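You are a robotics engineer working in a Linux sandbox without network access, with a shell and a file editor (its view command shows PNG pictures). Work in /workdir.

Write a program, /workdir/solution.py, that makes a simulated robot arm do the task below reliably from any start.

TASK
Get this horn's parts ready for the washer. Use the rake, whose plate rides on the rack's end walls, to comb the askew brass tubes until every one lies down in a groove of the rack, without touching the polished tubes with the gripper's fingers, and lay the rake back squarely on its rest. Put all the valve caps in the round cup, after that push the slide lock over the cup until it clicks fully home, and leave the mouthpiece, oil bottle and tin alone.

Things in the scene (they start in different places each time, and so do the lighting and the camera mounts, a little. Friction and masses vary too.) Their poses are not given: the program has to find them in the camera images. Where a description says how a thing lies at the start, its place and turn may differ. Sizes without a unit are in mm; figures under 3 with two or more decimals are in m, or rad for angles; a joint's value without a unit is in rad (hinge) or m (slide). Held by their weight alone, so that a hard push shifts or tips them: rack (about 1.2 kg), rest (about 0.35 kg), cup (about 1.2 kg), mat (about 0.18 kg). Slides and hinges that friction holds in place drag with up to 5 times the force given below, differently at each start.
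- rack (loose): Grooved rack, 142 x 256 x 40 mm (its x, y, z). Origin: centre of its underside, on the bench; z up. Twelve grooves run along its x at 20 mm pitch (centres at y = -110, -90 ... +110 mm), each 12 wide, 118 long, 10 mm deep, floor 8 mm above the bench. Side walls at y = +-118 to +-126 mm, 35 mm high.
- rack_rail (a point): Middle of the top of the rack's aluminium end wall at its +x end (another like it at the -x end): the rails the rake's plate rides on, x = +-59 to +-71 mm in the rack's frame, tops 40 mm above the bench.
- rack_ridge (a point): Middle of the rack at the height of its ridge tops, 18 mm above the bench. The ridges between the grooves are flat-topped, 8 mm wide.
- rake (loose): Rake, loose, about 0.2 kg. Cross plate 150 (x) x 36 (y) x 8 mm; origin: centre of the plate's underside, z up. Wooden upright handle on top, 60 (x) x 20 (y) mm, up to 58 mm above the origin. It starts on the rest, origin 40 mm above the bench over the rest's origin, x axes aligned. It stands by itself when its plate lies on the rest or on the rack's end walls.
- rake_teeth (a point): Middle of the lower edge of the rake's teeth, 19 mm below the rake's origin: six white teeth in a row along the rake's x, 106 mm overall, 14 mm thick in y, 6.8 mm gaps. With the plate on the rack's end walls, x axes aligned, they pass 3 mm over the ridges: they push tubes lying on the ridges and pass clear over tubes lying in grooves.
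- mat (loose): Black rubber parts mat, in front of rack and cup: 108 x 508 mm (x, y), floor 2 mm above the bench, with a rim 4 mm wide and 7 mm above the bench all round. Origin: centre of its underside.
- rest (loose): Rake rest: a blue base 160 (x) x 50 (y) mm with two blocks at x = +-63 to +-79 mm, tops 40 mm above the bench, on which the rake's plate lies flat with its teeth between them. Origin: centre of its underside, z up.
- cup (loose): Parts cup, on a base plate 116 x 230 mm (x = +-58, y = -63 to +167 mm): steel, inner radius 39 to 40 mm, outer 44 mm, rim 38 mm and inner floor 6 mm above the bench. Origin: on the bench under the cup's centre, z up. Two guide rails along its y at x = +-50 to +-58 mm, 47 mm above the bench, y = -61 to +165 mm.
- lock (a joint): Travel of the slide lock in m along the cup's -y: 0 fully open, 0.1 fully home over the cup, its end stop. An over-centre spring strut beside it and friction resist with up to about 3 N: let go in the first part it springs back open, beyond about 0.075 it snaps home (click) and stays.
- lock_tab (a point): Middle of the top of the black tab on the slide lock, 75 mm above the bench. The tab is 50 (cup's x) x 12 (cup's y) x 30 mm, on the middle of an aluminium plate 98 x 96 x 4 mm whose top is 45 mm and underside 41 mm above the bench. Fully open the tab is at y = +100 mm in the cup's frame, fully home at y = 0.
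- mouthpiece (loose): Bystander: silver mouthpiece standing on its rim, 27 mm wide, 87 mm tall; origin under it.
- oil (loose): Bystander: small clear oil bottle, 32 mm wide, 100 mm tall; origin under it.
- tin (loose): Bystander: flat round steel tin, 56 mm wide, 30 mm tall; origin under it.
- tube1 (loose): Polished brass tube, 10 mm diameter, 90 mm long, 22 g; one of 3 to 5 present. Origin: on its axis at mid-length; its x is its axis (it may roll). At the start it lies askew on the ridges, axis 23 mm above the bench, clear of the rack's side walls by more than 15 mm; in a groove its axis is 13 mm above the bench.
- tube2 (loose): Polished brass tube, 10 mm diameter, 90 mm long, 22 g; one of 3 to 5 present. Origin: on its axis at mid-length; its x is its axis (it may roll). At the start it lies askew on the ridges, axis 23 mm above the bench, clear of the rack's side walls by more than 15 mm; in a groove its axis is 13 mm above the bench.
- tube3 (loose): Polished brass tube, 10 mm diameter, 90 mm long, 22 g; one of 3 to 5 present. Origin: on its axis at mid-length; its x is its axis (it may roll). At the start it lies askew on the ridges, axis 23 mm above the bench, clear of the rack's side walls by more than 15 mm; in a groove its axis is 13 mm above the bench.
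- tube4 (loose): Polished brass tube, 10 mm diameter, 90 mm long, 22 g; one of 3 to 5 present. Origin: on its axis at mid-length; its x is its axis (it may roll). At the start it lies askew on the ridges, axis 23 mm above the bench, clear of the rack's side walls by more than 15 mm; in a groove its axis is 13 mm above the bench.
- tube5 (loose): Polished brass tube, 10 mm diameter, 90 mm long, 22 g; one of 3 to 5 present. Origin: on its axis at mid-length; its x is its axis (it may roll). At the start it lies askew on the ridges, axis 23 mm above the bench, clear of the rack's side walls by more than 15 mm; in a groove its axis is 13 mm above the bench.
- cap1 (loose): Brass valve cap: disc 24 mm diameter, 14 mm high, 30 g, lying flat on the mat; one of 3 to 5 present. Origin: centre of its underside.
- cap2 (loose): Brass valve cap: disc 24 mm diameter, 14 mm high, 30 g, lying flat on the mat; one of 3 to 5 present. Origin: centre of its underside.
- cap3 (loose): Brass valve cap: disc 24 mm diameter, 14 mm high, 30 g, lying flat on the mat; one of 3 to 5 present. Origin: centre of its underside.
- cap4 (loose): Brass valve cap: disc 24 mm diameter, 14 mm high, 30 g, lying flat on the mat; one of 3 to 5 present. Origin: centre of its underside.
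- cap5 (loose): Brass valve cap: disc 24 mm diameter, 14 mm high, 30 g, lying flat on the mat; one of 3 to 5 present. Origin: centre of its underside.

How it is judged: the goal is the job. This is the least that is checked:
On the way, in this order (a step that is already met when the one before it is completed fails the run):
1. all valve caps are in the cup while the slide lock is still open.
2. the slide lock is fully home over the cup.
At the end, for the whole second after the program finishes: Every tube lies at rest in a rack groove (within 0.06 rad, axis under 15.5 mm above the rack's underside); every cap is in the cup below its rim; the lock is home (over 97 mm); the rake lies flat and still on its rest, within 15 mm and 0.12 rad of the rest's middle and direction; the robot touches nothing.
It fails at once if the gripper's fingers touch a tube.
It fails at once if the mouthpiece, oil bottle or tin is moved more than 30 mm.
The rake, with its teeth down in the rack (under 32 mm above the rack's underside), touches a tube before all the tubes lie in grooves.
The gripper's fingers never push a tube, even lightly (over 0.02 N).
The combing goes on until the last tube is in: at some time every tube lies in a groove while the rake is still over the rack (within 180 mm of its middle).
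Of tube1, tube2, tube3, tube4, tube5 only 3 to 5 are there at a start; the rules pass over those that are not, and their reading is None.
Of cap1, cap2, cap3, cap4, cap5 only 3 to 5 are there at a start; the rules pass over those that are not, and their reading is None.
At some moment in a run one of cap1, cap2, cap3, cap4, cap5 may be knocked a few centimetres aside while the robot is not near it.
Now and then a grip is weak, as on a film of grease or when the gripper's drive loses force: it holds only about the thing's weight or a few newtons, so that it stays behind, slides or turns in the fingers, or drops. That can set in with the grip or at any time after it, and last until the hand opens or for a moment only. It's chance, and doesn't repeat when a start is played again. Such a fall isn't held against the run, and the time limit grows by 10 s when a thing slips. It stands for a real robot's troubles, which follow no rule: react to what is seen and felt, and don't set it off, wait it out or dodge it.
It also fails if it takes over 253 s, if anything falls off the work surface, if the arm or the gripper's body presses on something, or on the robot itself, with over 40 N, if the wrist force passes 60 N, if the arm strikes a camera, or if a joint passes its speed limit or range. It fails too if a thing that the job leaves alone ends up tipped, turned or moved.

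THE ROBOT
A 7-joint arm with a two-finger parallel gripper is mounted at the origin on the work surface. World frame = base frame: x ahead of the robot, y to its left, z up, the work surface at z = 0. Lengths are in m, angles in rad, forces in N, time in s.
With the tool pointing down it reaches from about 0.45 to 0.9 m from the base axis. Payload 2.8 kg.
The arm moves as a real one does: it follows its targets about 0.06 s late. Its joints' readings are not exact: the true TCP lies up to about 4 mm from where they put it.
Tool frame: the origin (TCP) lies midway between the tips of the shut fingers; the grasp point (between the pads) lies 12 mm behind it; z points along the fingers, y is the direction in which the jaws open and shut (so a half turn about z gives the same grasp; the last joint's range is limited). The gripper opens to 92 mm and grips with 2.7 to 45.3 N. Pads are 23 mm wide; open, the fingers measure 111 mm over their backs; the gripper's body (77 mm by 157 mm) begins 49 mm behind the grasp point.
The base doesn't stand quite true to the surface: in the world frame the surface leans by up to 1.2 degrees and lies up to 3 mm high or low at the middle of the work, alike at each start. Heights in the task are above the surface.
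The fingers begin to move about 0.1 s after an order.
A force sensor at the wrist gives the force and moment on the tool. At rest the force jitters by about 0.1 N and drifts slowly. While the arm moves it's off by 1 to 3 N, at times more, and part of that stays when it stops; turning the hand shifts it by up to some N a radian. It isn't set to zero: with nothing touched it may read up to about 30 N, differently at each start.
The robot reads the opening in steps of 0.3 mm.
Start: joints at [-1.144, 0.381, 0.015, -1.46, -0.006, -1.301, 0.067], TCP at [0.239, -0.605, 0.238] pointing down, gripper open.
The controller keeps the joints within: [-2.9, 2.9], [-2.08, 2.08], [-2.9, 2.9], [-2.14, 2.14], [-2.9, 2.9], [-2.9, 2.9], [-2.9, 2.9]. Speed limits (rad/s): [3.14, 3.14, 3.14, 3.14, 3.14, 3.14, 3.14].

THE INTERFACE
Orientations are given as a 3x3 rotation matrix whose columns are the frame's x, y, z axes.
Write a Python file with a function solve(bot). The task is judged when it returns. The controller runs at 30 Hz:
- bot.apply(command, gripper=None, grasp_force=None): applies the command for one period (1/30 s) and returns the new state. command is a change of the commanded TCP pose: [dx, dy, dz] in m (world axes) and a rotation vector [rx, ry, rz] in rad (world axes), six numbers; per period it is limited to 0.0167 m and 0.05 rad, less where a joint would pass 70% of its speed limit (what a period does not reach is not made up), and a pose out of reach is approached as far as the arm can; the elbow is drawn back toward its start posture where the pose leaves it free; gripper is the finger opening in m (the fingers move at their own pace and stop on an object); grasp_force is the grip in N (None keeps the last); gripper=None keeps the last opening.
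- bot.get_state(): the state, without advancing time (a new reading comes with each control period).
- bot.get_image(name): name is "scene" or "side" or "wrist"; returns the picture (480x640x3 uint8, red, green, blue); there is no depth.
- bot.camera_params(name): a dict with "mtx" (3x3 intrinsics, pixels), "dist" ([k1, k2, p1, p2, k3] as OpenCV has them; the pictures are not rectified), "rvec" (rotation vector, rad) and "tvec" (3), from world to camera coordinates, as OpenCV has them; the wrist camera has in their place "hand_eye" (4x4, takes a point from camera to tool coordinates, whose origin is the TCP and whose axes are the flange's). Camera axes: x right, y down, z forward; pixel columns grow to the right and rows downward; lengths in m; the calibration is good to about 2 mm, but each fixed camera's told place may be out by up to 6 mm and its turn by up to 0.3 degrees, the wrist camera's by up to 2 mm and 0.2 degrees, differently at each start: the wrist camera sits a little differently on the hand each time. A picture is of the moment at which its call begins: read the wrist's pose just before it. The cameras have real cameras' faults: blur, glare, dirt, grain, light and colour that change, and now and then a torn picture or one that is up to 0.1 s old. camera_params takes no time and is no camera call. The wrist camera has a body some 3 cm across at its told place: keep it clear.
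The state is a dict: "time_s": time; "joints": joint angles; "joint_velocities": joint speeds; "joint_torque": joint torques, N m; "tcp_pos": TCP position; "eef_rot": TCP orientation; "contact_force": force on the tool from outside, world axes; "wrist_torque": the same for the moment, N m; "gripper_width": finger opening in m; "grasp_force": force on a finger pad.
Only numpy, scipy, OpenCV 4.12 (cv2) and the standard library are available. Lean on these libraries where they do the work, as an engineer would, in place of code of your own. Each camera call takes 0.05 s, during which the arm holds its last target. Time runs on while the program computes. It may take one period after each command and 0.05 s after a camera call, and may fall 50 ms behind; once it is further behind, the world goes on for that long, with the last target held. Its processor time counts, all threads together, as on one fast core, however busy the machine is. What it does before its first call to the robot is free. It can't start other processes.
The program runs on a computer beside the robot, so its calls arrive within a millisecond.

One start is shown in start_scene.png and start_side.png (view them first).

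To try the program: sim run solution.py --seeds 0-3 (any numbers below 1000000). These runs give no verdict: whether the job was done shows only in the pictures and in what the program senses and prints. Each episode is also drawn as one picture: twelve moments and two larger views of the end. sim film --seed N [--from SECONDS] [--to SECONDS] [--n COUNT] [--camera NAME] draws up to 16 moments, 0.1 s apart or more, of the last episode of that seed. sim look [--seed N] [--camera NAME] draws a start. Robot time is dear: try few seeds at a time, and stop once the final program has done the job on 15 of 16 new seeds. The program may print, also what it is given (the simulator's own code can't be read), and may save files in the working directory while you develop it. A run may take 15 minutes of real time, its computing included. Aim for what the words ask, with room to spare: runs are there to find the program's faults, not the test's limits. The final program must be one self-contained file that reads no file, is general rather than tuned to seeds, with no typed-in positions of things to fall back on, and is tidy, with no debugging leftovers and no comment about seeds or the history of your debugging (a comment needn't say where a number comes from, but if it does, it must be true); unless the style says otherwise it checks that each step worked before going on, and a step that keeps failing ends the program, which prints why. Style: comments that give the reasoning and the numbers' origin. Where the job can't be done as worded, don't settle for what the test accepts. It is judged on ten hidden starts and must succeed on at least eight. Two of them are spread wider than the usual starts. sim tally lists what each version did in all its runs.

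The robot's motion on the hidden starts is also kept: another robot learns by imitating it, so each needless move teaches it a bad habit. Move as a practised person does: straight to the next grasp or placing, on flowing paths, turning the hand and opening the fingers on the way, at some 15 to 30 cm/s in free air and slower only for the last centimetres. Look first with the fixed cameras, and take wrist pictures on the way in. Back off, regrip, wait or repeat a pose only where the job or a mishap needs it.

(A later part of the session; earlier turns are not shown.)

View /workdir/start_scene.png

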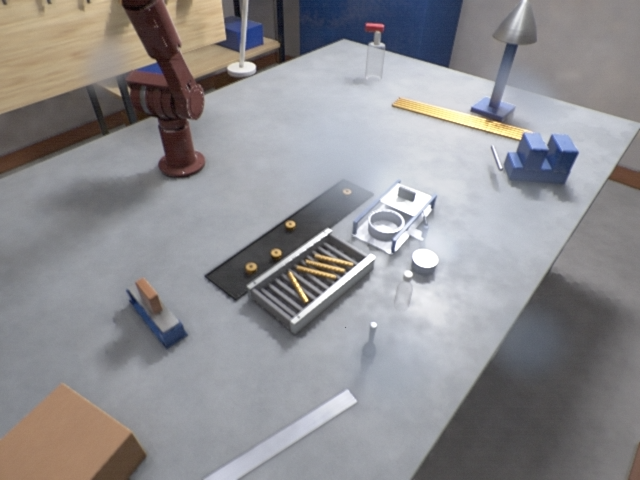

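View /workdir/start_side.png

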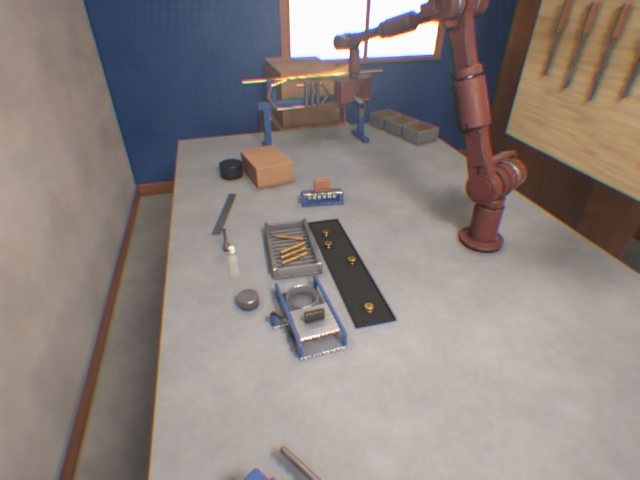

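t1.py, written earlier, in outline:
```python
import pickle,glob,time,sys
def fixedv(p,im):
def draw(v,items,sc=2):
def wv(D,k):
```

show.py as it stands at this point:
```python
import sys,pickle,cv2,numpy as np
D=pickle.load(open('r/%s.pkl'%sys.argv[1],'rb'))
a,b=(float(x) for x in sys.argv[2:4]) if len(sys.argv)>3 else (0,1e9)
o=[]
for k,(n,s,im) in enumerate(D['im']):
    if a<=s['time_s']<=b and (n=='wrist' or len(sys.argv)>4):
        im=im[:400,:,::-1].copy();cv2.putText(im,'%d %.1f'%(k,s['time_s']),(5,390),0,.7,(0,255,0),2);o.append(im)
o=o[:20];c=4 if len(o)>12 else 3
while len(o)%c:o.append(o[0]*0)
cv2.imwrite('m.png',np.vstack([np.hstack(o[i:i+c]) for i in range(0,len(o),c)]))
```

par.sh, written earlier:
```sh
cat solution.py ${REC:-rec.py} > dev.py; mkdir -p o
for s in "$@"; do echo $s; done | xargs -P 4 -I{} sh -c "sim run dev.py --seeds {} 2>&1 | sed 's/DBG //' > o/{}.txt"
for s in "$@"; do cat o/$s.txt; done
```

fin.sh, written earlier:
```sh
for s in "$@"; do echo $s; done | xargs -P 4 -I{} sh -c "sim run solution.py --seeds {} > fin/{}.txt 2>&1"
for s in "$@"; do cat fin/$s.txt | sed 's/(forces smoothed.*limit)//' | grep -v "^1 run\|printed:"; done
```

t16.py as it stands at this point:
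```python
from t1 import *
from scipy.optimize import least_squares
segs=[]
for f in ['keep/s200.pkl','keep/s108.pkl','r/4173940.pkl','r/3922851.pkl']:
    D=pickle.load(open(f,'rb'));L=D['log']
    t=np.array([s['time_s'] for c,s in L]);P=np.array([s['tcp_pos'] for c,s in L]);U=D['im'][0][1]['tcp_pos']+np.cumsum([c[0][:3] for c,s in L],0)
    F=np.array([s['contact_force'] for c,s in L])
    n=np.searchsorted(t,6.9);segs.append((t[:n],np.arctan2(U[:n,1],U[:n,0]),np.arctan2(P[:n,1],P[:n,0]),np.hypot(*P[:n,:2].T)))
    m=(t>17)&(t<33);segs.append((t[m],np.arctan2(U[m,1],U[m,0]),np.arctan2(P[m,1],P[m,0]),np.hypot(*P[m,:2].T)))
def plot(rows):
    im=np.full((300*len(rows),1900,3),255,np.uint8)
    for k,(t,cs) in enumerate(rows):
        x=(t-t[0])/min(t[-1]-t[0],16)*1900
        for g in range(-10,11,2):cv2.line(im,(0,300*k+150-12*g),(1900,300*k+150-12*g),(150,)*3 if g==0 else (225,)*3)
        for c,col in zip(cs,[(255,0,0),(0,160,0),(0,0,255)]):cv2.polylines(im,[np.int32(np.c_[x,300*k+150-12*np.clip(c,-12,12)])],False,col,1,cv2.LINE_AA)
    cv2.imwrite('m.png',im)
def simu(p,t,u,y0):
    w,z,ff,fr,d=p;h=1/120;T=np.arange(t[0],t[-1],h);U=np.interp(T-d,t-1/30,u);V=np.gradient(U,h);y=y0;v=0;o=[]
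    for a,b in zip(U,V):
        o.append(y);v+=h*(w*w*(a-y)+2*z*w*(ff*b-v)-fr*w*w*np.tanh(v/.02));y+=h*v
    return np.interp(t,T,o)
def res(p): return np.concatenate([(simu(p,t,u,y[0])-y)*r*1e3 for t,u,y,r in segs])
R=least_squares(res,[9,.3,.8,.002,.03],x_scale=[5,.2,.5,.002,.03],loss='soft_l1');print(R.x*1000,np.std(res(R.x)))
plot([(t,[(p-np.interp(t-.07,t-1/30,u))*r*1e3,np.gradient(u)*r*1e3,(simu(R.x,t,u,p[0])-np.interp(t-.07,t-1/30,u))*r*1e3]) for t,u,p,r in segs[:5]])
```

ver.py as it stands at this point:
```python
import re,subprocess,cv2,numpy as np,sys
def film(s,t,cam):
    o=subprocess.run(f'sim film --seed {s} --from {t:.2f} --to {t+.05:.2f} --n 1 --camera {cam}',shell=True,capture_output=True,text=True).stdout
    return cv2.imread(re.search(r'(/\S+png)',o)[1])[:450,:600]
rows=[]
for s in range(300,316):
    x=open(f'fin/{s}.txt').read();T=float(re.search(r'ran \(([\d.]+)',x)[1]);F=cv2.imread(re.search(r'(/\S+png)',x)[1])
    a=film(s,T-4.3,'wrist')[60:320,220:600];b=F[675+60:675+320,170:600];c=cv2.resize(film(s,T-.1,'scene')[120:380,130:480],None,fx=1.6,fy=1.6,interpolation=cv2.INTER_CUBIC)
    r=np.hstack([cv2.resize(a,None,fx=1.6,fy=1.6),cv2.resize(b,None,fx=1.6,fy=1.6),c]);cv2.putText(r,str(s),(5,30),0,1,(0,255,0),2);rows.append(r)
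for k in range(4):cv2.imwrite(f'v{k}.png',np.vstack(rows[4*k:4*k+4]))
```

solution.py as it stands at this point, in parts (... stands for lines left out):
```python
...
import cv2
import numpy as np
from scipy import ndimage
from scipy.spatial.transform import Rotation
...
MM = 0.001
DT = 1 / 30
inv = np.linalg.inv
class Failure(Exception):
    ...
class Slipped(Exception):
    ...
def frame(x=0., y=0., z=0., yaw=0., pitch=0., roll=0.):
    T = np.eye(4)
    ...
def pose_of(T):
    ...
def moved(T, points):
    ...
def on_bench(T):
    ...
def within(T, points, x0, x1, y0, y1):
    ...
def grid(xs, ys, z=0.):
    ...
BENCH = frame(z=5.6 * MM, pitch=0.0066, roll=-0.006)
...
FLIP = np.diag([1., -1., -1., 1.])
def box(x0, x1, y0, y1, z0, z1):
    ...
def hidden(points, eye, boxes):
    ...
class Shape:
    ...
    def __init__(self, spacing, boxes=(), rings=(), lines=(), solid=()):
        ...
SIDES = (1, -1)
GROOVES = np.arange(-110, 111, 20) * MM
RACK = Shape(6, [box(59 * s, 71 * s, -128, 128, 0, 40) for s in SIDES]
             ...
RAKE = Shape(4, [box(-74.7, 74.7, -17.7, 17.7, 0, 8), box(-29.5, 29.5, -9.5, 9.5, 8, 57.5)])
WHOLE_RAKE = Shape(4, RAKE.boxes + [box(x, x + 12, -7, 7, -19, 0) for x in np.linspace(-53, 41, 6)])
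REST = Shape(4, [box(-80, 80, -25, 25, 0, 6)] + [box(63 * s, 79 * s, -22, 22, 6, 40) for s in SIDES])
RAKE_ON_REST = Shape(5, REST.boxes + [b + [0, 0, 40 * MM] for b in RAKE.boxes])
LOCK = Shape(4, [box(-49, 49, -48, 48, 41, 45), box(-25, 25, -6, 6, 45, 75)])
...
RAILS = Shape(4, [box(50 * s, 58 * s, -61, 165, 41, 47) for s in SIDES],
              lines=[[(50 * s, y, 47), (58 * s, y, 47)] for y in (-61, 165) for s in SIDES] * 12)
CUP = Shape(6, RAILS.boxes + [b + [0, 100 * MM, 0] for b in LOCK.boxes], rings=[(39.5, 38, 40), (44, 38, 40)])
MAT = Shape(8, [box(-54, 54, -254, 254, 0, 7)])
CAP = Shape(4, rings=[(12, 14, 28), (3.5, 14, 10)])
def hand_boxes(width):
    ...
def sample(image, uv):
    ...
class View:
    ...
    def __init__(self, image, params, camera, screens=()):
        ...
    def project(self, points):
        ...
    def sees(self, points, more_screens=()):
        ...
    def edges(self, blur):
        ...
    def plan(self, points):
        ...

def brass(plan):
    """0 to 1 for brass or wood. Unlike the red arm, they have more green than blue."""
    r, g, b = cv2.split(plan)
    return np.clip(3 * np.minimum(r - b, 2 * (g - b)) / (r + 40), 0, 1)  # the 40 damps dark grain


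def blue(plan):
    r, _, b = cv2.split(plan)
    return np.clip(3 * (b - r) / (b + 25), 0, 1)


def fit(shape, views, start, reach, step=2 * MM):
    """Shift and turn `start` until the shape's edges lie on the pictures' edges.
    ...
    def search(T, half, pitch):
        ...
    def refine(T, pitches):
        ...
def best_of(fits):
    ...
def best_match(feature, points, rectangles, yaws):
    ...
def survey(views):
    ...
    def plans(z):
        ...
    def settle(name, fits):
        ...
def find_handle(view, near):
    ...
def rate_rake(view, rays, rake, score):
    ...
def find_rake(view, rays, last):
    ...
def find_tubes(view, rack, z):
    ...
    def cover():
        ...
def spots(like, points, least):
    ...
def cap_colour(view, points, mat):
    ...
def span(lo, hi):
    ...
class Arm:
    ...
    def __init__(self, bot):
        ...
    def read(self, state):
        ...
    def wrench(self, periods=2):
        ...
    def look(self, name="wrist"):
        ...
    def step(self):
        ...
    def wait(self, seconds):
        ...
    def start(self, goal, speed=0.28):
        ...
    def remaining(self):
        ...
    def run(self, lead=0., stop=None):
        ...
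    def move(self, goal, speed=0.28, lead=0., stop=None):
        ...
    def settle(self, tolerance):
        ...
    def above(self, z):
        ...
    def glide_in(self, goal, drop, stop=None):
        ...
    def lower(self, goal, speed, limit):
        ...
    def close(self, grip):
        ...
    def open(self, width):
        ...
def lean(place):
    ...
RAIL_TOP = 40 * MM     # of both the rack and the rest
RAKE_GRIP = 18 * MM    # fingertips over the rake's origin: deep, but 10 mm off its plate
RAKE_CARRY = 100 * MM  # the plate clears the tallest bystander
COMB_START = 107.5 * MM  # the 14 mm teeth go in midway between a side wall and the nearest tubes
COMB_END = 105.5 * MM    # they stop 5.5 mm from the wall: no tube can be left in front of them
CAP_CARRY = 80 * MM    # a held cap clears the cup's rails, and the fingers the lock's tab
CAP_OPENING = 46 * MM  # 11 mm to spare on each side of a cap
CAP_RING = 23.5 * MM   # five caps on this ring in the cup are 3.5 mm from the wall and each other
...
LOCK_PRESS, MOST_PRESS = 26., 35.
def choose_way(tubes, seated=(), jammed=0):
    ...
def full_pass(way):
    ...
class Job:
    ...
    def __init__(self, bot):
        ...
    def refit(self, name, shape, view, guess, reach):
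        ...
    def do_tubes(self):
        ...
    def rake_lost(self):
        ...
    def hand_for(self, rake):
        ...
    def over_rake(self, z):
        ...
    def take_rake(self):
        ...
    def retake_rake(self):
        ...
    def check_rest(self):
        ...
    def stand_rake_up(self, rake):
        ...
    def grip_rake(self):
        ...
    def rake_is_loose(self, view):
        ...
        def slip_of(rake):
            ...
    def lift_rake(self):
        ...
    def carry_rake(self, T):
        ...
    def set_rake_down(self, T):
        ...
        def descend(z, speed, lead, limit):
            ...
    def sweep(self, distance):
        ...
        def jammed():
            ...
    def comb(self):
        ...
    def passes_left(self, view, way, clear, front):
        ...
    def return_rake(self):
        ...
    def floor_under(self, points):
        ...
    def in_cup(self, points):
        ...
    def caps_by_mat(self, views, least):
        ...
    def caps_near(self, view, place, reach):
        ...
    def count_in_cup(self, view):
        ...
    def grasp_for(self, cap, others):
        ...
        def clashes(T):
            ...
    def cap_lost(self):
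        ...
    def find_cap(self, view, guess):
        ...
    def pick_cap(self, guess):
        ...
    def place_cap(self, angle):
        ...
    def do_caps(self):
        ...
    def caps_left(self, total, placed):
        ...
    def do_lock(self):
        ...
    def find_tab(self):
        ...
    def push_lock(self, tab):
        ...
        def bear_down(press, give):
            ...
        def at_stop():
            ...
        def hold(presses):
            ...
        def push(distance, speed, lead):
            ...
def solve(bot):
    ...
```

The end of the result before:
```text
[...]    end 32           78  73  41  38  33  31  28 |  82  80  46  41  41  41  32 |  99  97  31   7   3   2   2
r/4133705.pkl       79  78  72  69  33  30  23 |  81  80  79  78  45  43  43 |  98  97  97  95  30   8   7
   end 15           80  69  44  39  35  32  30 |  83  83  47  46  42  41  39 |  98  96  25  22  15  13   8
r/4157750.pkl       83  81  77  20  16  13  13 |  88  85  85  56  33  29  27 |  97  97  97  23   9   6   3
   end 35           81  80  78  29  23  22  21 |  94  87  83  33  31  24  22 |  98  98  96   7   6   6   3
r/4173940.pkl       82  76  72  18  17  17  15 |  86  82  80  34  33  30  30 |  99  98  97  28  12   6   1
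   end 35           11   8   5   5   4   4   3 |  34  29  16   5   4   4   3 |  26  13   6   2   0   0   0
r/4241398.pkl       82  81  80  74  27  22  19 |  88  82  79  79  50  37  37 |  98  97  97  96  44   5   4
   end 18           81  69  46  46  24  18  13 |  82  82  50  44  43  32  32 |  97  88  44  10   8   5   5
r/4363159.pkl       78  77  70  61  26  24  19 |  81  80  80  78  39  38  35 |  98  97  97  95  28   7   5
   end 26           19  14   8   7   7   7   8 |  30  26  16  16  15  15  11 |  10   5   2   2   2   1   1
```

```bash
cd /workdir && md5sum solution.py keep/sol_v34.py && cat > t20.py <<'E'
from t1 import *
def warm(plan):
    r,g,b=cv2.split(plan-cv2.medianBlur(np.uint8(np.clip(plan,0,255)),31))
    return np.clip(np.minimum(r-b,2*(g-b))/20,0,1)
o=[]
def ev(vs,mat):
    points = moved(mat, grid(span(-130, 100), span(-310, 310), 10 * MM));P=[v.plan(points)[0] for v in vs]
    on=within(mat,points,-50,50,-250,250);m=np.min([warm(p) for p in P],0)*on
    print([np.round(moved(inv(mat),p)[:2]*1e3).tolist() for p in spots(m,points,.28)])
    o.append(cv2.resize(np.hstack([np.clip(p[:,30:100,::-1],0,255) for p in P]+[np.dstack([m[:,30:100]*255]*3)]).astype(np.uint8),None,fx=2,fy=2))
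for f in ('f/315.pkl','f/3828072.pkl','f/3721520.pkl','f/3926279.pkl'):
    D=pickle.load(open(f,'rb'));vs=[fixedv(D[n][0],D[n][1][1]) for n in('scene','side')];ev(vs,survey(vs)[0])
for f in ('r/4124230.pkl','r/3917281.pkl','r/3961724.pkl','r/4173940.pkl'):
    D=pickle.load(open(f,'rb'));I=D['im'];S=[i for i,x in enumerate(I) if x[0]=='scene']
    R=survey([wv(D,0),wv(D,1)]);vs=[wv(D,S[-1]),wv(D,S[-1]+1)]
    for v,e in zip(vs,R[4]):v.camera=e@v.camera
    ev(vs,R[0])
tile(o,4)
E
python3 t20.py; sed -n '/def caps_by_mat/,/def count_in_cup/p;/def do_caps/,/# ---.*the lock/p' solution.py
```

View /workdir/m.png

```text
93ec86742e8c75c49eb94cd2c240cb09  solution.py
93ec86742e8c75c49eb94cd2c240cb09  keep/sol_v34.py
[[-10.0, 192.0], [6.0, -206.0], [2.0, 104.0], [-18.0, -90.0]]
[[14.0, -188.0], [28.0, 16.0], [2.0, 102.0], [-4.0, 170.0], [14.0, -84.0], [42.0, 240.0]]
[[-24.0, 178.0], [0.0, 0.0], [-12.0, -98.0], [8.0, 74.0], [40.0, 242.0]]
[[-24.0, -172.0], [-28.0, 180.0], [-22.0, -98.0], [2.0, 94.0], [14.0, 0.0], [42.0, 240.0]]
[[42.0, 242.0]]
[[44.0, 238.0]]
[[46.0, 240.0]]
[]
    def caps_by_mat(self, views, least):
        """Caps on and around the mat in the fixed cameras' pictures. One that both cameras
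        see scores over 0.6; the pictures are too coarse to tell caps from tubes in the rack."""
        points = moved(self.mat, grid(span(-130, 100), span(-310, 310), 10 * MM))
        like = np.mean([brass(view.plan(points)[0]) for view in views], 0)
        like *= ~(within(self.rack, points, -71, 71, -128, 128) | within(self.cup, points, -50, 50, -63, 63)
                  | within(self.rest, points, -130, 100, -130, 90))
        return spots(like, points, least)

    def caps_near(self, view, place, reach):
        """Caps outside the cup within `reach` mm of a place, in a wrist picture."""
        points = grid(span(-reach, reach), span(-reach, reach)) + [*place[:2], 0]
        points[..., 2] = self.floor_under(points) + 9 * MM
        view.screens += [(self.rack, RACK.boxes), (self.cup, CUP.boxes)]
        # An opening with a 16 mm disc takes out the tubes.
        like = cv2.morphologyEx(cv2.blur(np.float32(cap_colour(view, points, self.mat)), (3, 3)), cv2.MORPH_OPEN,
                                cv2.getStructuringElement(cv2.MORPH_ELLIPSE, (9, 9)))
        like *= ~self.in_cup(points) & ~within(self.rest, points, -85, 85, -30, 30)
        found = spots(like, points, 0.3)
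        return [cap for cap in found if not within(self.rest, cap, -110, 110, -80, 80)]

    def count_in_cup(self, view):
    def do_caps(self):
        """Put the caps in the cup one by one, beginning nearest the rest, where the hand is."""
        arm = self.arm
        total, placed = len(self.caps), 0
        self.caps.sort(key=lambda cap: np.linalg.norm(cap - self.rest[:3, 3]))
        for _ in range(total + 8):
            guess = self.caps.pop(0)
            # Evenly round the ring, leaving the gap toward the open lock.
            angle = np.pi / 2 + (placed + 0.5) * 2 * np.pi / max(total, placed + 1)
            if not self.pick_cap(guess):
                print("No cap to grip where one was expected; the last check will look for it.")
            elif self.place_cap(angle):
                placed += 1
            else:
                print("A cap slipped from the fingers.")
                arm.opening = CAP_OPENING
                arm.move(arm.above(0.11))
                arm.wait(0.2)  # lets it come to rest
                self.caps = [cap for cap in self.caps_near(arm.look(), arm.pose, 150)
                             if all(np.linalg.norm((cap - c)[:2]) > 18 * MM for c in self.caps)][:1] + self.caps
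            if self.caps:
                arm.move(arm.above(max(arm.goal[2], CAP_CARRY)), lead=0.25)
            else:
                arm.opening = 0.  # ready for the lock, and out of the camera's way
                arm.move(arm.above(max(arm.goal[2], 92 * MM)), lead=0.1)
                self.caps = self.caps_left(total, placed)
                if not self.caps:
                    return
        raise Failure("a cap keeps escaping the fingers")

    def caps_left(self, total, placed):
        """Check that no cap is left outside the cup; the places of any that are."""
        arm = self.arm
        view = arm.look()
        counted = self.count_in_cup(view)
        left = self.caps_near(view, self.cup[:3, 3], 110)  # in case one bounced out
        # With a cap unaccounted for, one camera's word will do: the arm may hide it from the other.
        least = 0.52 if max(counted, placed) >= total else 0.35
        left = left or self.caps_by_mat([arm.look(name) for name in arm.cameras], least)
        if left or max(counted, placed) >= total:
            return left
        for T in (self.mat @ frame(y=-0.12), self.mat @ frame(y=0.12), self.rack, self.cup @ frame(x=-0.06)):
            arm.move(T @ frame(z=0.16, pitch=lean(T[:3, 3])))
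            view = arm.look()
            left = self.caps_near(view, T[:3, 3], 170)
            if left:
                return left
        if self.count_in_cup(view) < total:
            raise Failure("a cap has gone missing")
        return []

    # ------------------------------------------------------------ the lock
```

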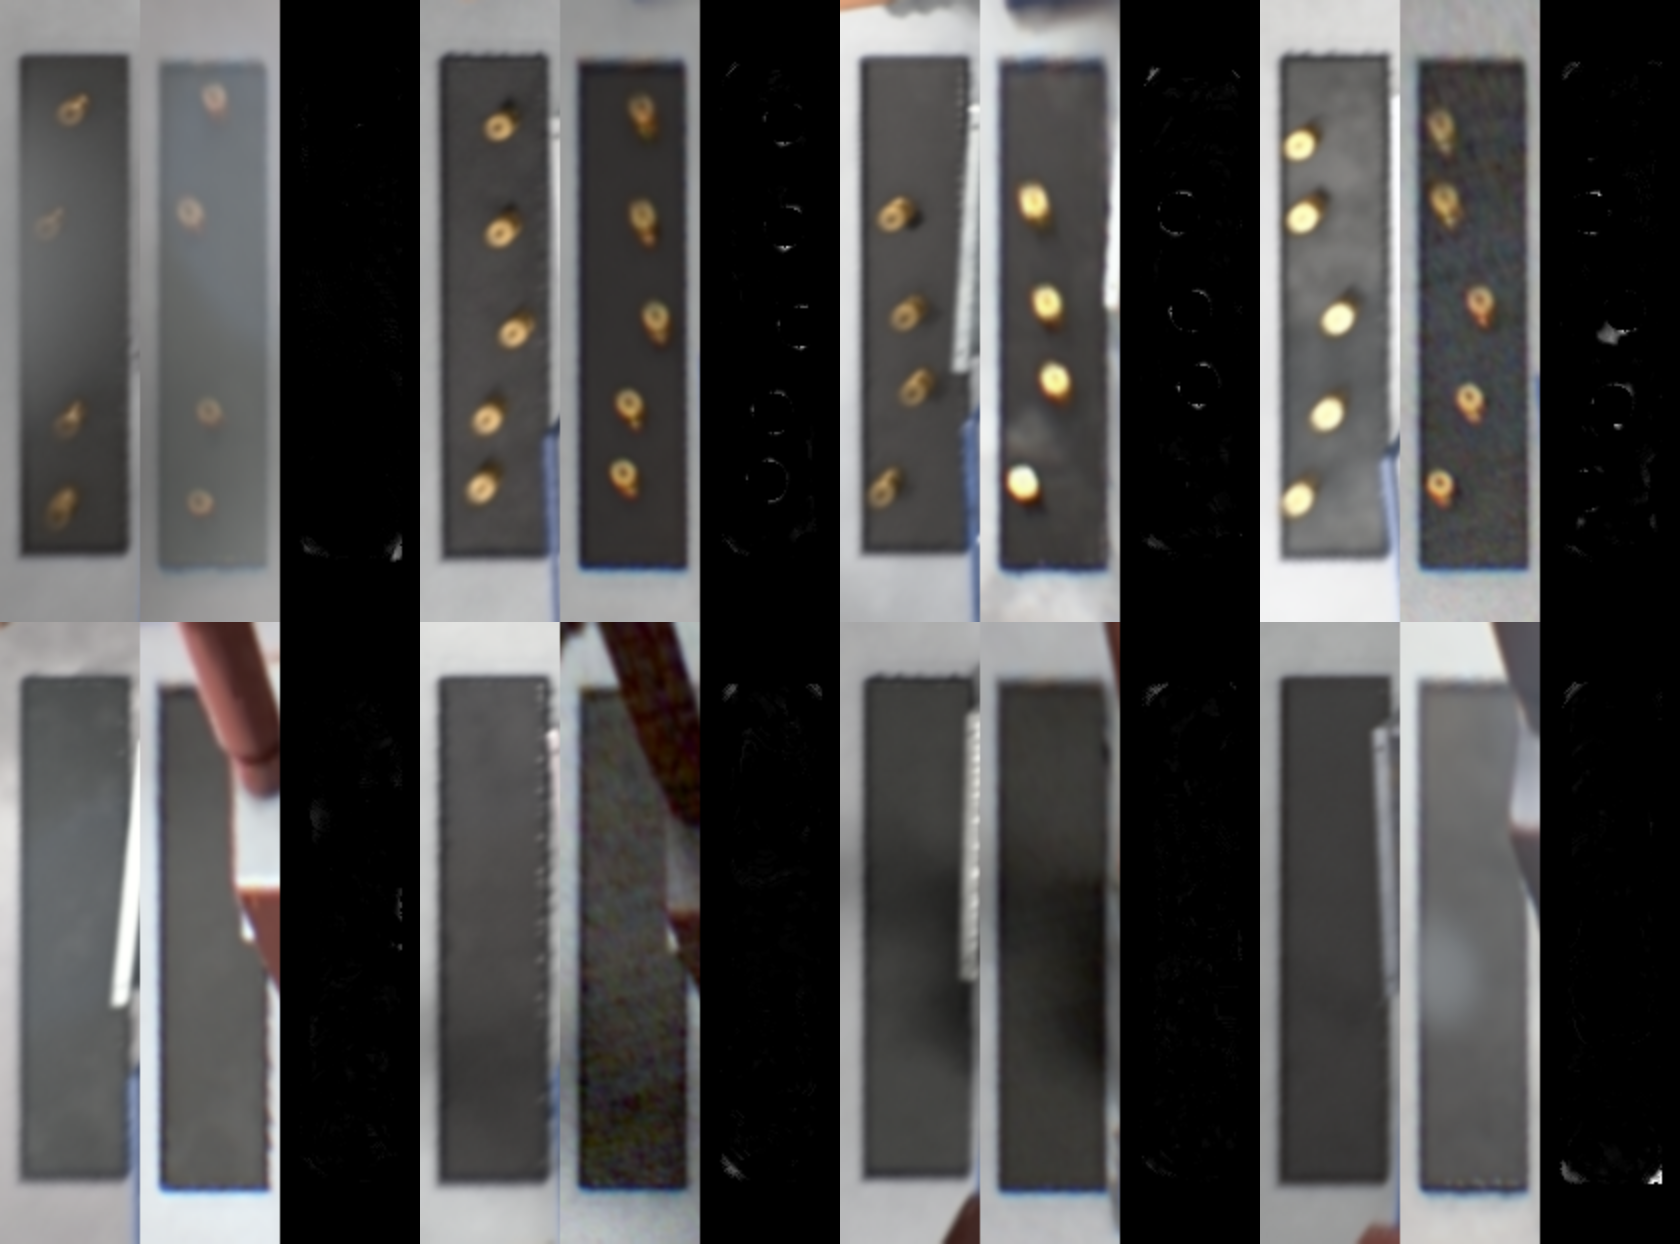

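```bash
cd /workdir && python3 - <<'E'
s=open('solution.py').read()
def rep(a,b):
    global s
    assert s.count(a)==1,a
    s=s.replace(a,b)
rep('''def blue(plan):
''','''def yellower(plan):
    """0 to 1 for what is yellower than the 60 mm around it, in a plan with 2 mm cells."""
    wide = cv2.copyMakeBorder(np.uint8(np.clip(plan, 0, 255)), *[15] * 4, cv2.BORDER_REFLECT)
    r, g, b = cv2.split(plan - cv2.medianBlur(wide, 31)[15:-15, 15:-15])
    return np.clip(np.minimum(r - b, 2 * (g - b)) / 20, 0, 1)  # 20 grey levels are well above the grain


def blue(plan):
''')
rep('''        """Caps on and around the mat in the fixed cameras' pictures. One that both cameras
        see scores over 0.6; the pictures are too coarse to tell caps from tubes in the rack."""
''','''        """Caps on and around the mat in the fixed cameras' pictures. One that both cameras see
        clearly scores over 0.6; the pictures are too coarse to tell caps from tubes in the rack."""
''')
rep('''        return spots(like, points, least)
''','''        clear = spots(like, points, least)
        # Glare can veil the mat and leave a cap only a tinge. Nothing else on the mat has any,
        # so there a tinge that both cameras agree on is enough.
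        floor = moved(self.mat, grid(span(-48, 48), span(-248, 248), 10 * MM))
        faint = spots(np.min([yellower(view.plan(floor)[0]) for view in views], 0), floor, 0.3)
        return clear + [cap for cap in faint if all(np.linalg.norm(cap - c) > 28 * MM for c in clear)]
''')
rep('''        total, placed = len(self.caps), 0
''','''        total, placed = max(len(self.caps), 3), 0  # there are never fewer than three
''')
open('solution.py','w').write(s)
E
cat > t21.py <<'E'
from t1 import *
def scores(like):
    r = np.linalg.norm(grid(*[np.arange(-26, 27, 2.)] * 2), axis=2);disc, ring = r <= 11, (r > 19) & (r <= 26)
    kernel = np.float32(disc / disc.sum() - 0.7 * ring / ring.sum());like=np.float32(like);o=[]
    for _ in range(7):
        _, top, _, (i, j) = cv2.minMaxLoc(cv2.filter2D(like, -1, kernel, borderType=cv2.BORDER_CONSTANT));o.append(top);cv2.circle(like,(i,j),10,0,-1)
    return ' '.join('%3d'%(100*x) for x in o)
def ev(name,vs,S):
    J=Job.__new__(Job);J.mat,J.cup,J.rest,J.rack=S
    floor = moved(J.mat, grid(span(-48, 48), span(-248, 248), 10 * MM))
    print(name.ljust(16),len(J.caps_by_mat(vs,.52)),'|',scores(np.min([yellower(v.plan(floor)[0]) for v in vs],0)))
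for f in sorted(glob.glob('f/*')):
    D=pickle.load(open(f,'rb'));vs=[fixedv(D[n][0],D[n][1][1]) for n in('scene','side')];ev(f,vs,survey(vs)[:4])
for f in sorted(glob.glob('r/*')):
    D=pickle.load(open(f,'rb'));I=D['im'];S=[i for i,x in enumerate(I) if x[0]=='scene']
    if len(S)<2:continue
    R=survey([wv(D,0),wv(D,1)]);vs=[wv(D,S[-1]),wv(D,S[-1]+1)]
    for v,e in zip(vs,R[4]):v.camera=e@v.camera
    ev('end '+f[2:9],vs,R[:4])
E
python3 t21.py
```

```text
f/315.pkl        4 |  95  92  83  60   0   0   0
f/3721520.pkl    4 |  99  95  95  93   4   4   4
f/3777115.pkl    5 |  99  98  98  98  98   2   2
f/3828072.pkl    5 |  96  96  96  96  95   5   4
f/3899555.pkl    3 |  97  97  95   6   6   4   3
f/3917281.pkl    5 |  99  97  96  94  91  24  10
f/3922851.pkl    4 |  99  98  98  97   3   2   1
f/3926279.pkl    5 |  99  98  97  95  94  26   5
f/3933759.pkl    4 |  99  98  97  96   4   3   3
f/3961724.pkl    3 |  98  98  96   4   3   1   1
f/3967816.pkl    3 |  96  96  92   8   5   4   4
f/4103110.pkl    4 |  99  99  98  98   3   2   2
f/4124230.pkl    3 |  97  97  96   5   3   2   2
f/4125357.pkl    4 |  98  98  96  95   6   4   3
f/4133705.pkl    4 |  98  95  93  92   9   8   7
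f/4190082.pkl    3 |  98  97  96   6   6   5   5
f/4226494.pkl    4 |  99  98  96  95   5   3   3
f/4237490.pkl    4 |  99  98  98  96   4   2   2
f/4241398.pkl    4 |  98  97  96  95   5   2   2
f/4363159.pkl    4 |  98  97  96  95   3   2   2
f/4381352.pkl    5 |  97  97  97  97  93  10   4
end 3760125      0 |   2   2   2   2   1   1   1
end 3768722      0 |   4   2   2   1   1   1   0
end 3777115      0 |   2   2   1   1   1   1   1
end 3917281      0 |   2   1   1   1   1   1   1
end 3922851      0 |   1   0   0   0   0   0   0
end 3961724      0 |   1   1   1   1   1   0   0
end 3967816      3 |  99  95  77   5   4   1   1
end 3989704      0 |   3   2   1   1   1   1   1
end 4103110      0 |   3   3   2   2   2   1   1
end 4124230      0 |   4   2   1   1   1   0   0
end 4125357      2 |  99  97  15   4   2   1   1
end 4133705      2 |  97  96  27  16  15   7   5
end 4157750      3 |  98  98  96   6   4   3   2
end 4173940      0 |   0   0   0   0   0   0   0
end 4241398      2 |  95  81  10   8   6   5   2
end 4363159      0 |   2   1   1   1   1   1   1
```

```bash
cd /workdir && sed -i 's/for view in views\], 0), floor, 0.3)/for view in views], 0), floor, 0.38)/' solution.py && grep -n "floor, 0.38" solution.py && awk 'length>116{print FNR": "length}' solution.py; sh fin.sh 315 | grep -v drawn; sed -i 's/for s in range(300,316):/for s in map(int,sys.argv[1:]):/; s/for k in range(4):/for k in range((len(rows)+3)\/\/4):/' ver.py; python3 ver.py 315
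```

View /workdir/v0.png

```text
997:        faint = spots(np.min([yellower(view.plan(floor)[0]) for view in views], 0), floor, 0.38)
seed 315: ran (45.37 s, 0.33 s of it while the program computed)
  peaks : {'wrist_N': 31.02, 'joint_speed': 0.23}
    No cap to grip where one was expected; the last check will look for it.
    Done: tubes in their grooves, rake on its rest, caps in the cup, lock home.
```

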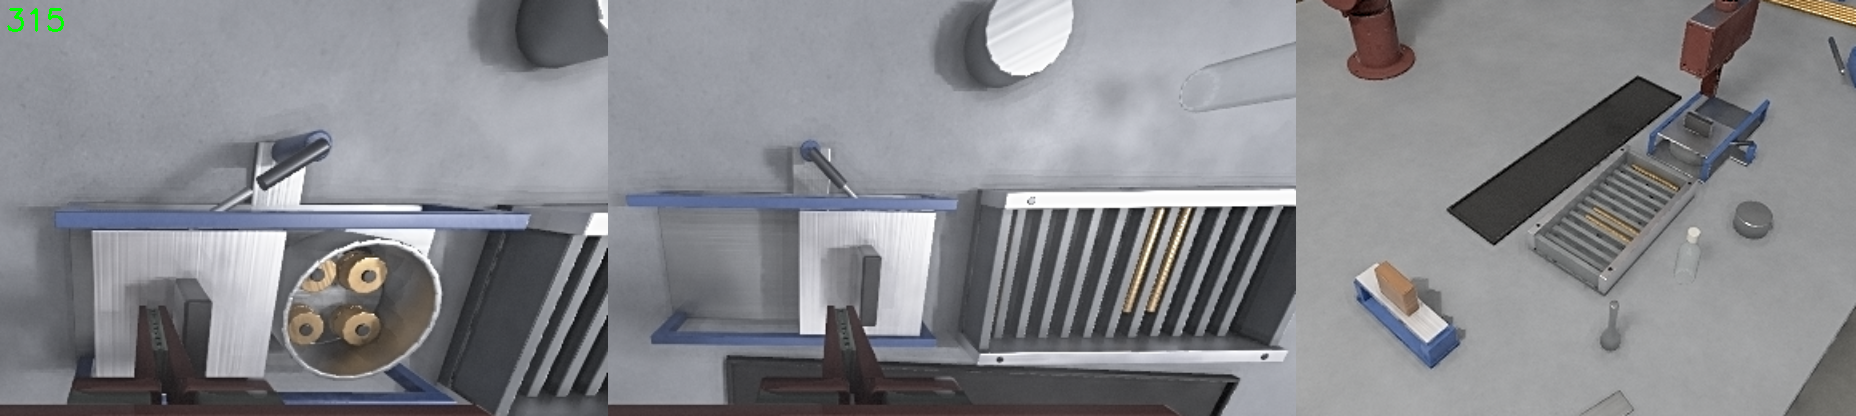

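```bash
cd /workdir && sim film --seed 315 --from 15 --to 41 --n 16 --camera wrist | tee /tmp/f.txt; cp $(grep -o '/work.*png' /tmp/f.txt) m.png
```

View /workdir/m.png

```text
picture: /workdir/pics/part_39_315.png
```

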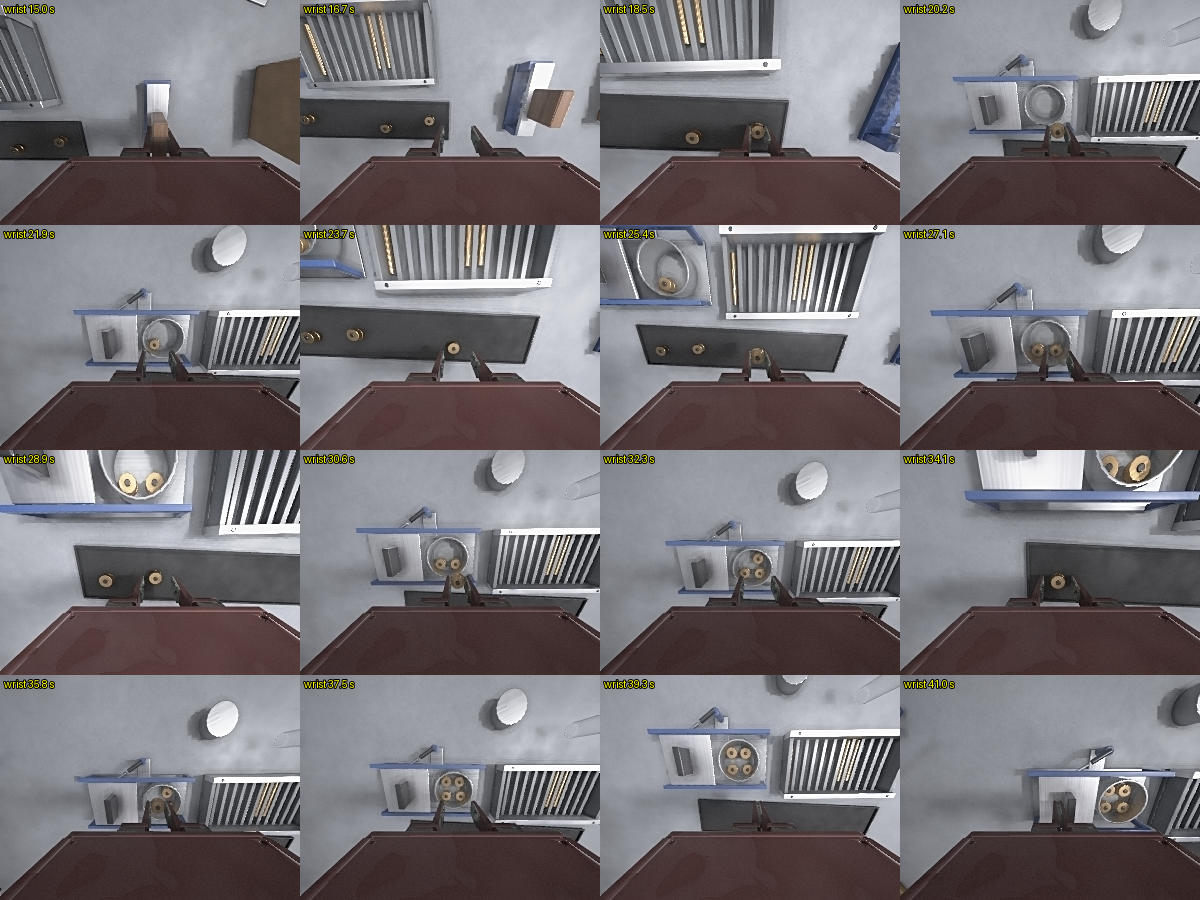

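```bash
cd /workdir && cat > rec3.py <<'E'
_n,_m=Job.caps_near,Job.caps_by_mat
def _cn(s,v,p,r):
    o=_n(s,v,p,r)
    if r==110:print('wrist',[moved(inv(s.cup),c)*1e3 for c in o]);_pk.dump((s.mat,s.cup,s.rest,s.rack),open('/workdir/keep/scene.pkl','wb'))
    return o
def _cm(s,v,l):
    o=_m(s,v,l);print('fixed',l,[moved(inv(s.cup),c)*1e3 for c in o]);return o
Job.caps_near,Job.caps_by_mat=_cn,_cm
E
cat rec.py rec3.py > rec4.py; REC=rec4.py sh par.sh 315 | sed 's/array//g' | cut -c1-200; K=$(grep -o 'key [0-9]*' o/315.txt | cut -c5-); cp r/$K.pkl keep/s315.pkl; python3 show.py $K 34 41 all
```

View /workdir/m.png

```text
seed 315: ran (45.28 s, 0.22 s of it while the program computed)
  peaks (forces smoothed over 0.04 s; joint_speed as a share of its limit): {'wrist_N': 32.92, 'joint_speed': 0.23}
  printed:
    fixed 0.52 [([-163.8,   66.6,   10. ]), ([-157.1,  -23.7,   10. ]), ([-164.7, -335.6,   10. ]), ([-184.4, -218.8,   10. ])]
    wrist [([-35.7, -36.4,  14. ])]
    No cap to grip where one was expected; the last check will look for it.
    wrist []
    fixed 0.52 []
    Done: tubes in their grooves, rake on its rest, caps in the cup, lock home.
    key 3961496
seed 315 drawn, picture: /workdir/pics/film_99_315.png
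1 run
```

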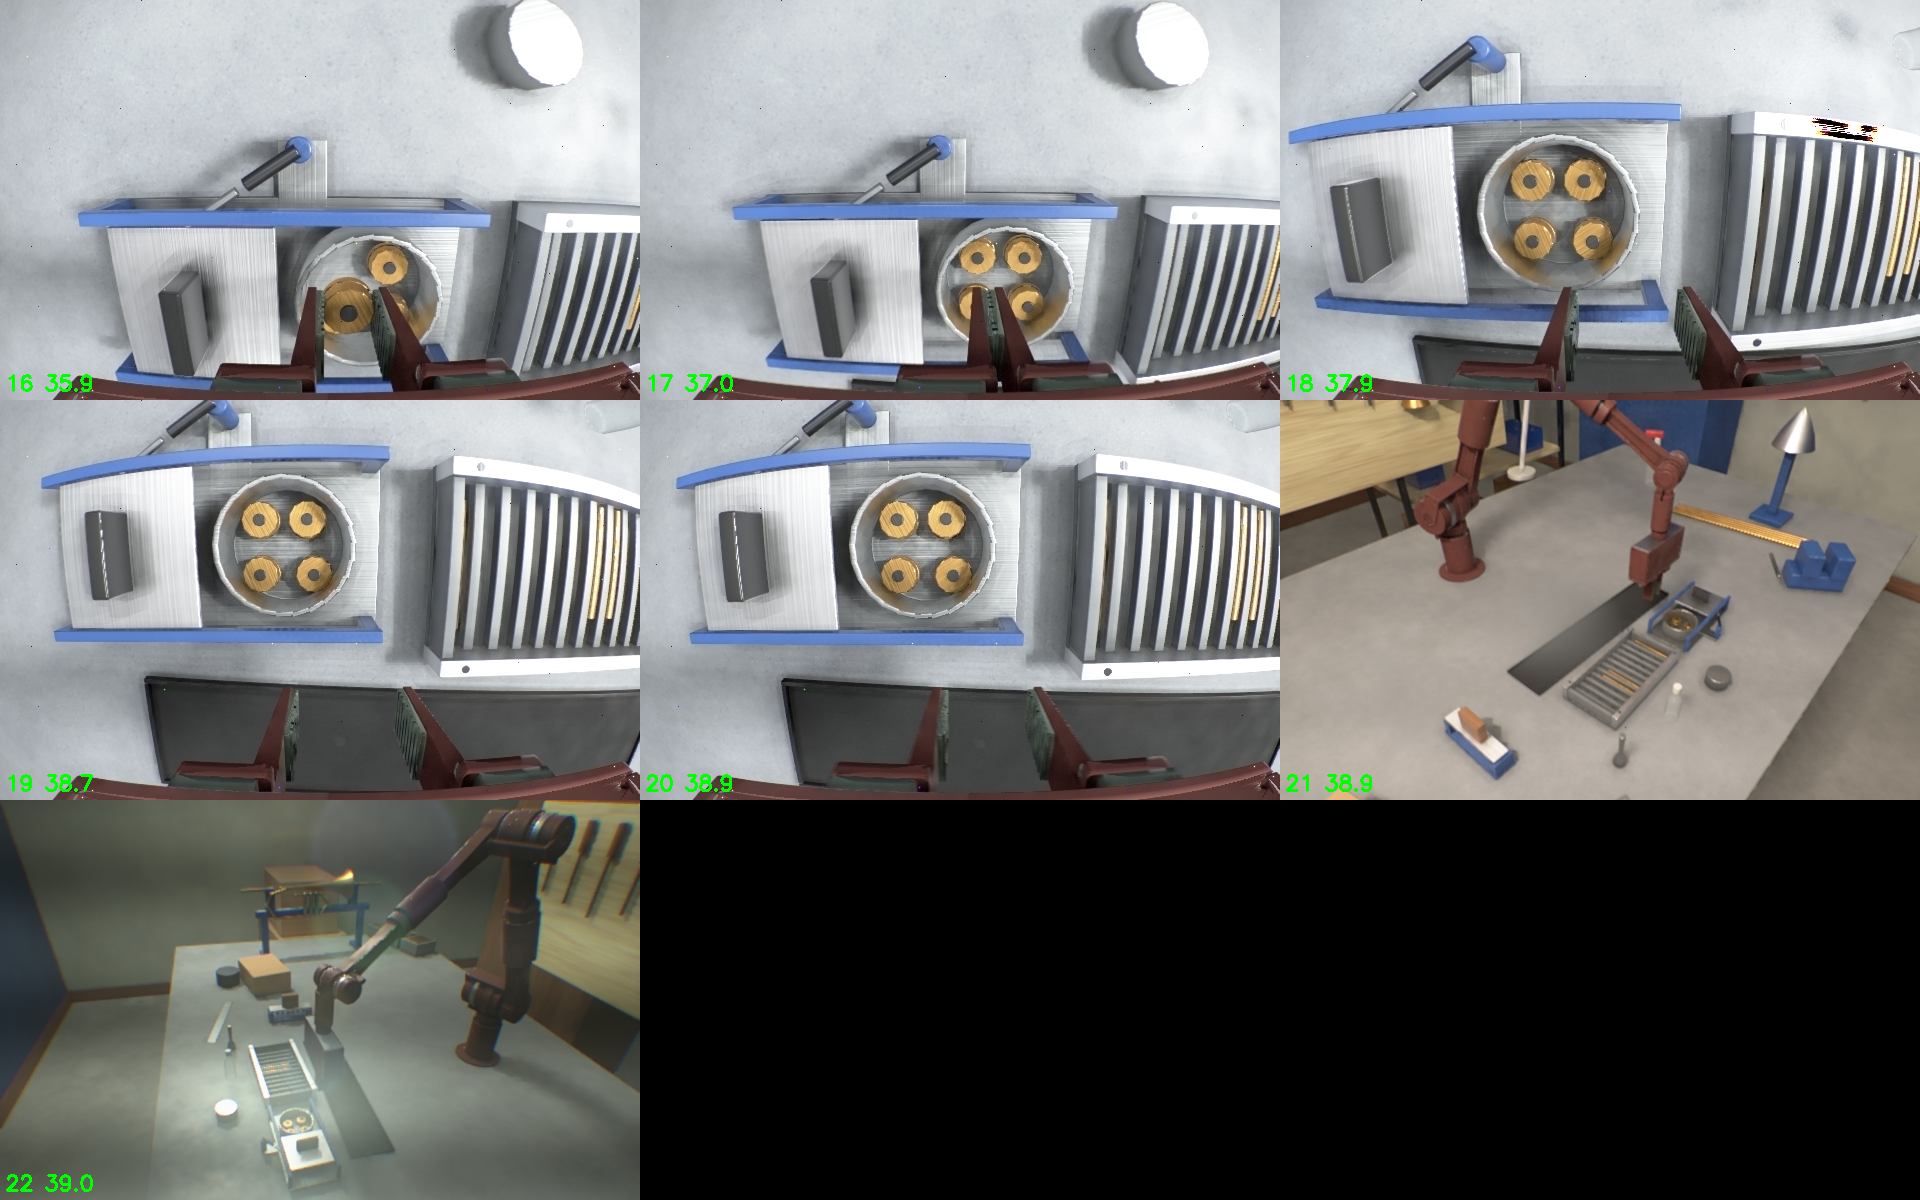

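```bash
cd /workdir && python3 - <<'E'
s=open('solution.py').read()
a='''        like *= ~self.in_cup(points) & ~within(self.rest, points, -85, 85, -30, 30)
'''
assert s.count(a)==1
s=s.replace(a,'''        # The cup's inner wall mirrors the caps in it, so nothing seen through its mouth counts.
        rays = points - view.camera[:3, 3]
        at_rim = points + rays * (38 * MM - points[..., 2:]) / rays[..., 2:]
        like *= ~(self.in_cup(points) | self.in_cup(at_rim) | within(self.rest, points, -85, 85, -30, 30))
''')
open('solution.py','w').write(s)
E
cat > t22.py <<'E'
from t1 import *
D=pickle.load(open('keep/s315.pkl','rb'));J=Job.__new__(Job);J.mat,J.cup,J.rest,J.rack=pickle.load(open('keep/scene.pkl','rb'))
for i in (17,18,19):print(i,J.caps_near(wv(D,i),J.cup[:3,3],110))
for i in (9,11,13,15):v=wv(D,i);print(i,np.array(J.caps_near(v,v.hand[:3,3],90)).ravel()*1e3)
E
python3 t22.py && md5sum solution.py && sh fin.sh 400 401 402 403 404 405 406 407 | grep -v drawn
```

```text
17 []
18 []
19 []
9 [ 488.8 -144.6   11. ]
11 [465.2 -30.3  11. ]
13 [484.6 167.9  11. ]
15 [475.1 257.6  11. ]
cf3311c198ea67e9db23cc1eb25f9022  solution.py
seed 400: ran (67.32 s, 2.7 s of it while the program computed)
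  peaks : {'wrist_N': 27.31, 'joint_speed': 0.35}
    Picking the rake up again: it is loose in the fingers.
    Picking the rake up again: it is loose in the fingers.
    Picking the rake up again: it is loose in the fingers.
    Picking the rake up again: it is loose in the fingers.
    Picking the rake up again: it is loose in the fingers.
    Done: tubes in their grooves, rake on its rest, caps in the cup, lock home.
seed 401: ran (49.34 s, 0.36 s of it while the program computed)
  peaks : {'wrist_N': 27.41, 'joint_speed': 0.19}
    Done: tubes in their grooves, rake on its rest, caps in the cup, lock home.
seed 402: ran (47.48 s, 0.37 s of it while the program computed)
  peaks : {'wrist_N': 32.15, 'joint_speed': 0.23}
    Done: tubes in their grooves, rake on its rest, caps in the cup, lock home.
seed 403: ran (44.4 s, 0.27 s of it while the program computed)
  peaks : {'wrist_N': 31.02, 'joint_speed': 0.25}
    Done: tubes in their grooves, rake on its rest, caps in the cup, lock home.
seed 404: ran (48.54 s, 0.26 s of it while the program computed)
  peaks : {'wrist_N': 28.83, 'joint_speed': 0.23}
    Done: tubes in their grooves, rake on its rest, caps in the cup, lock home.
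seed 405: ran (41.57 s, 0.38 s of it while the program computed)
  peaks : {'wrist_N': 26.93, 'joint_speed': 0.22}
    Done: tubes in their grooves, rake on its rest, caps in the cup, lock home.
seed 406: ran (46.4 s, 0.38 s of it while the program computed)
  peaks : {'wrist_N': 27.04, 'joint_speed': 0.21}
    Done: tubes in their grooves, rake on its rest, caps in the cup, lock home.
seed 407: ran (39.89 s, 0.31 s of it while the program computed)
  peaks : {'wrist_N': 26.83, 'joint_speed': 0.24}
    Done: tubes in their grooves, rake on its rest, caps in the cup, lock home.
```

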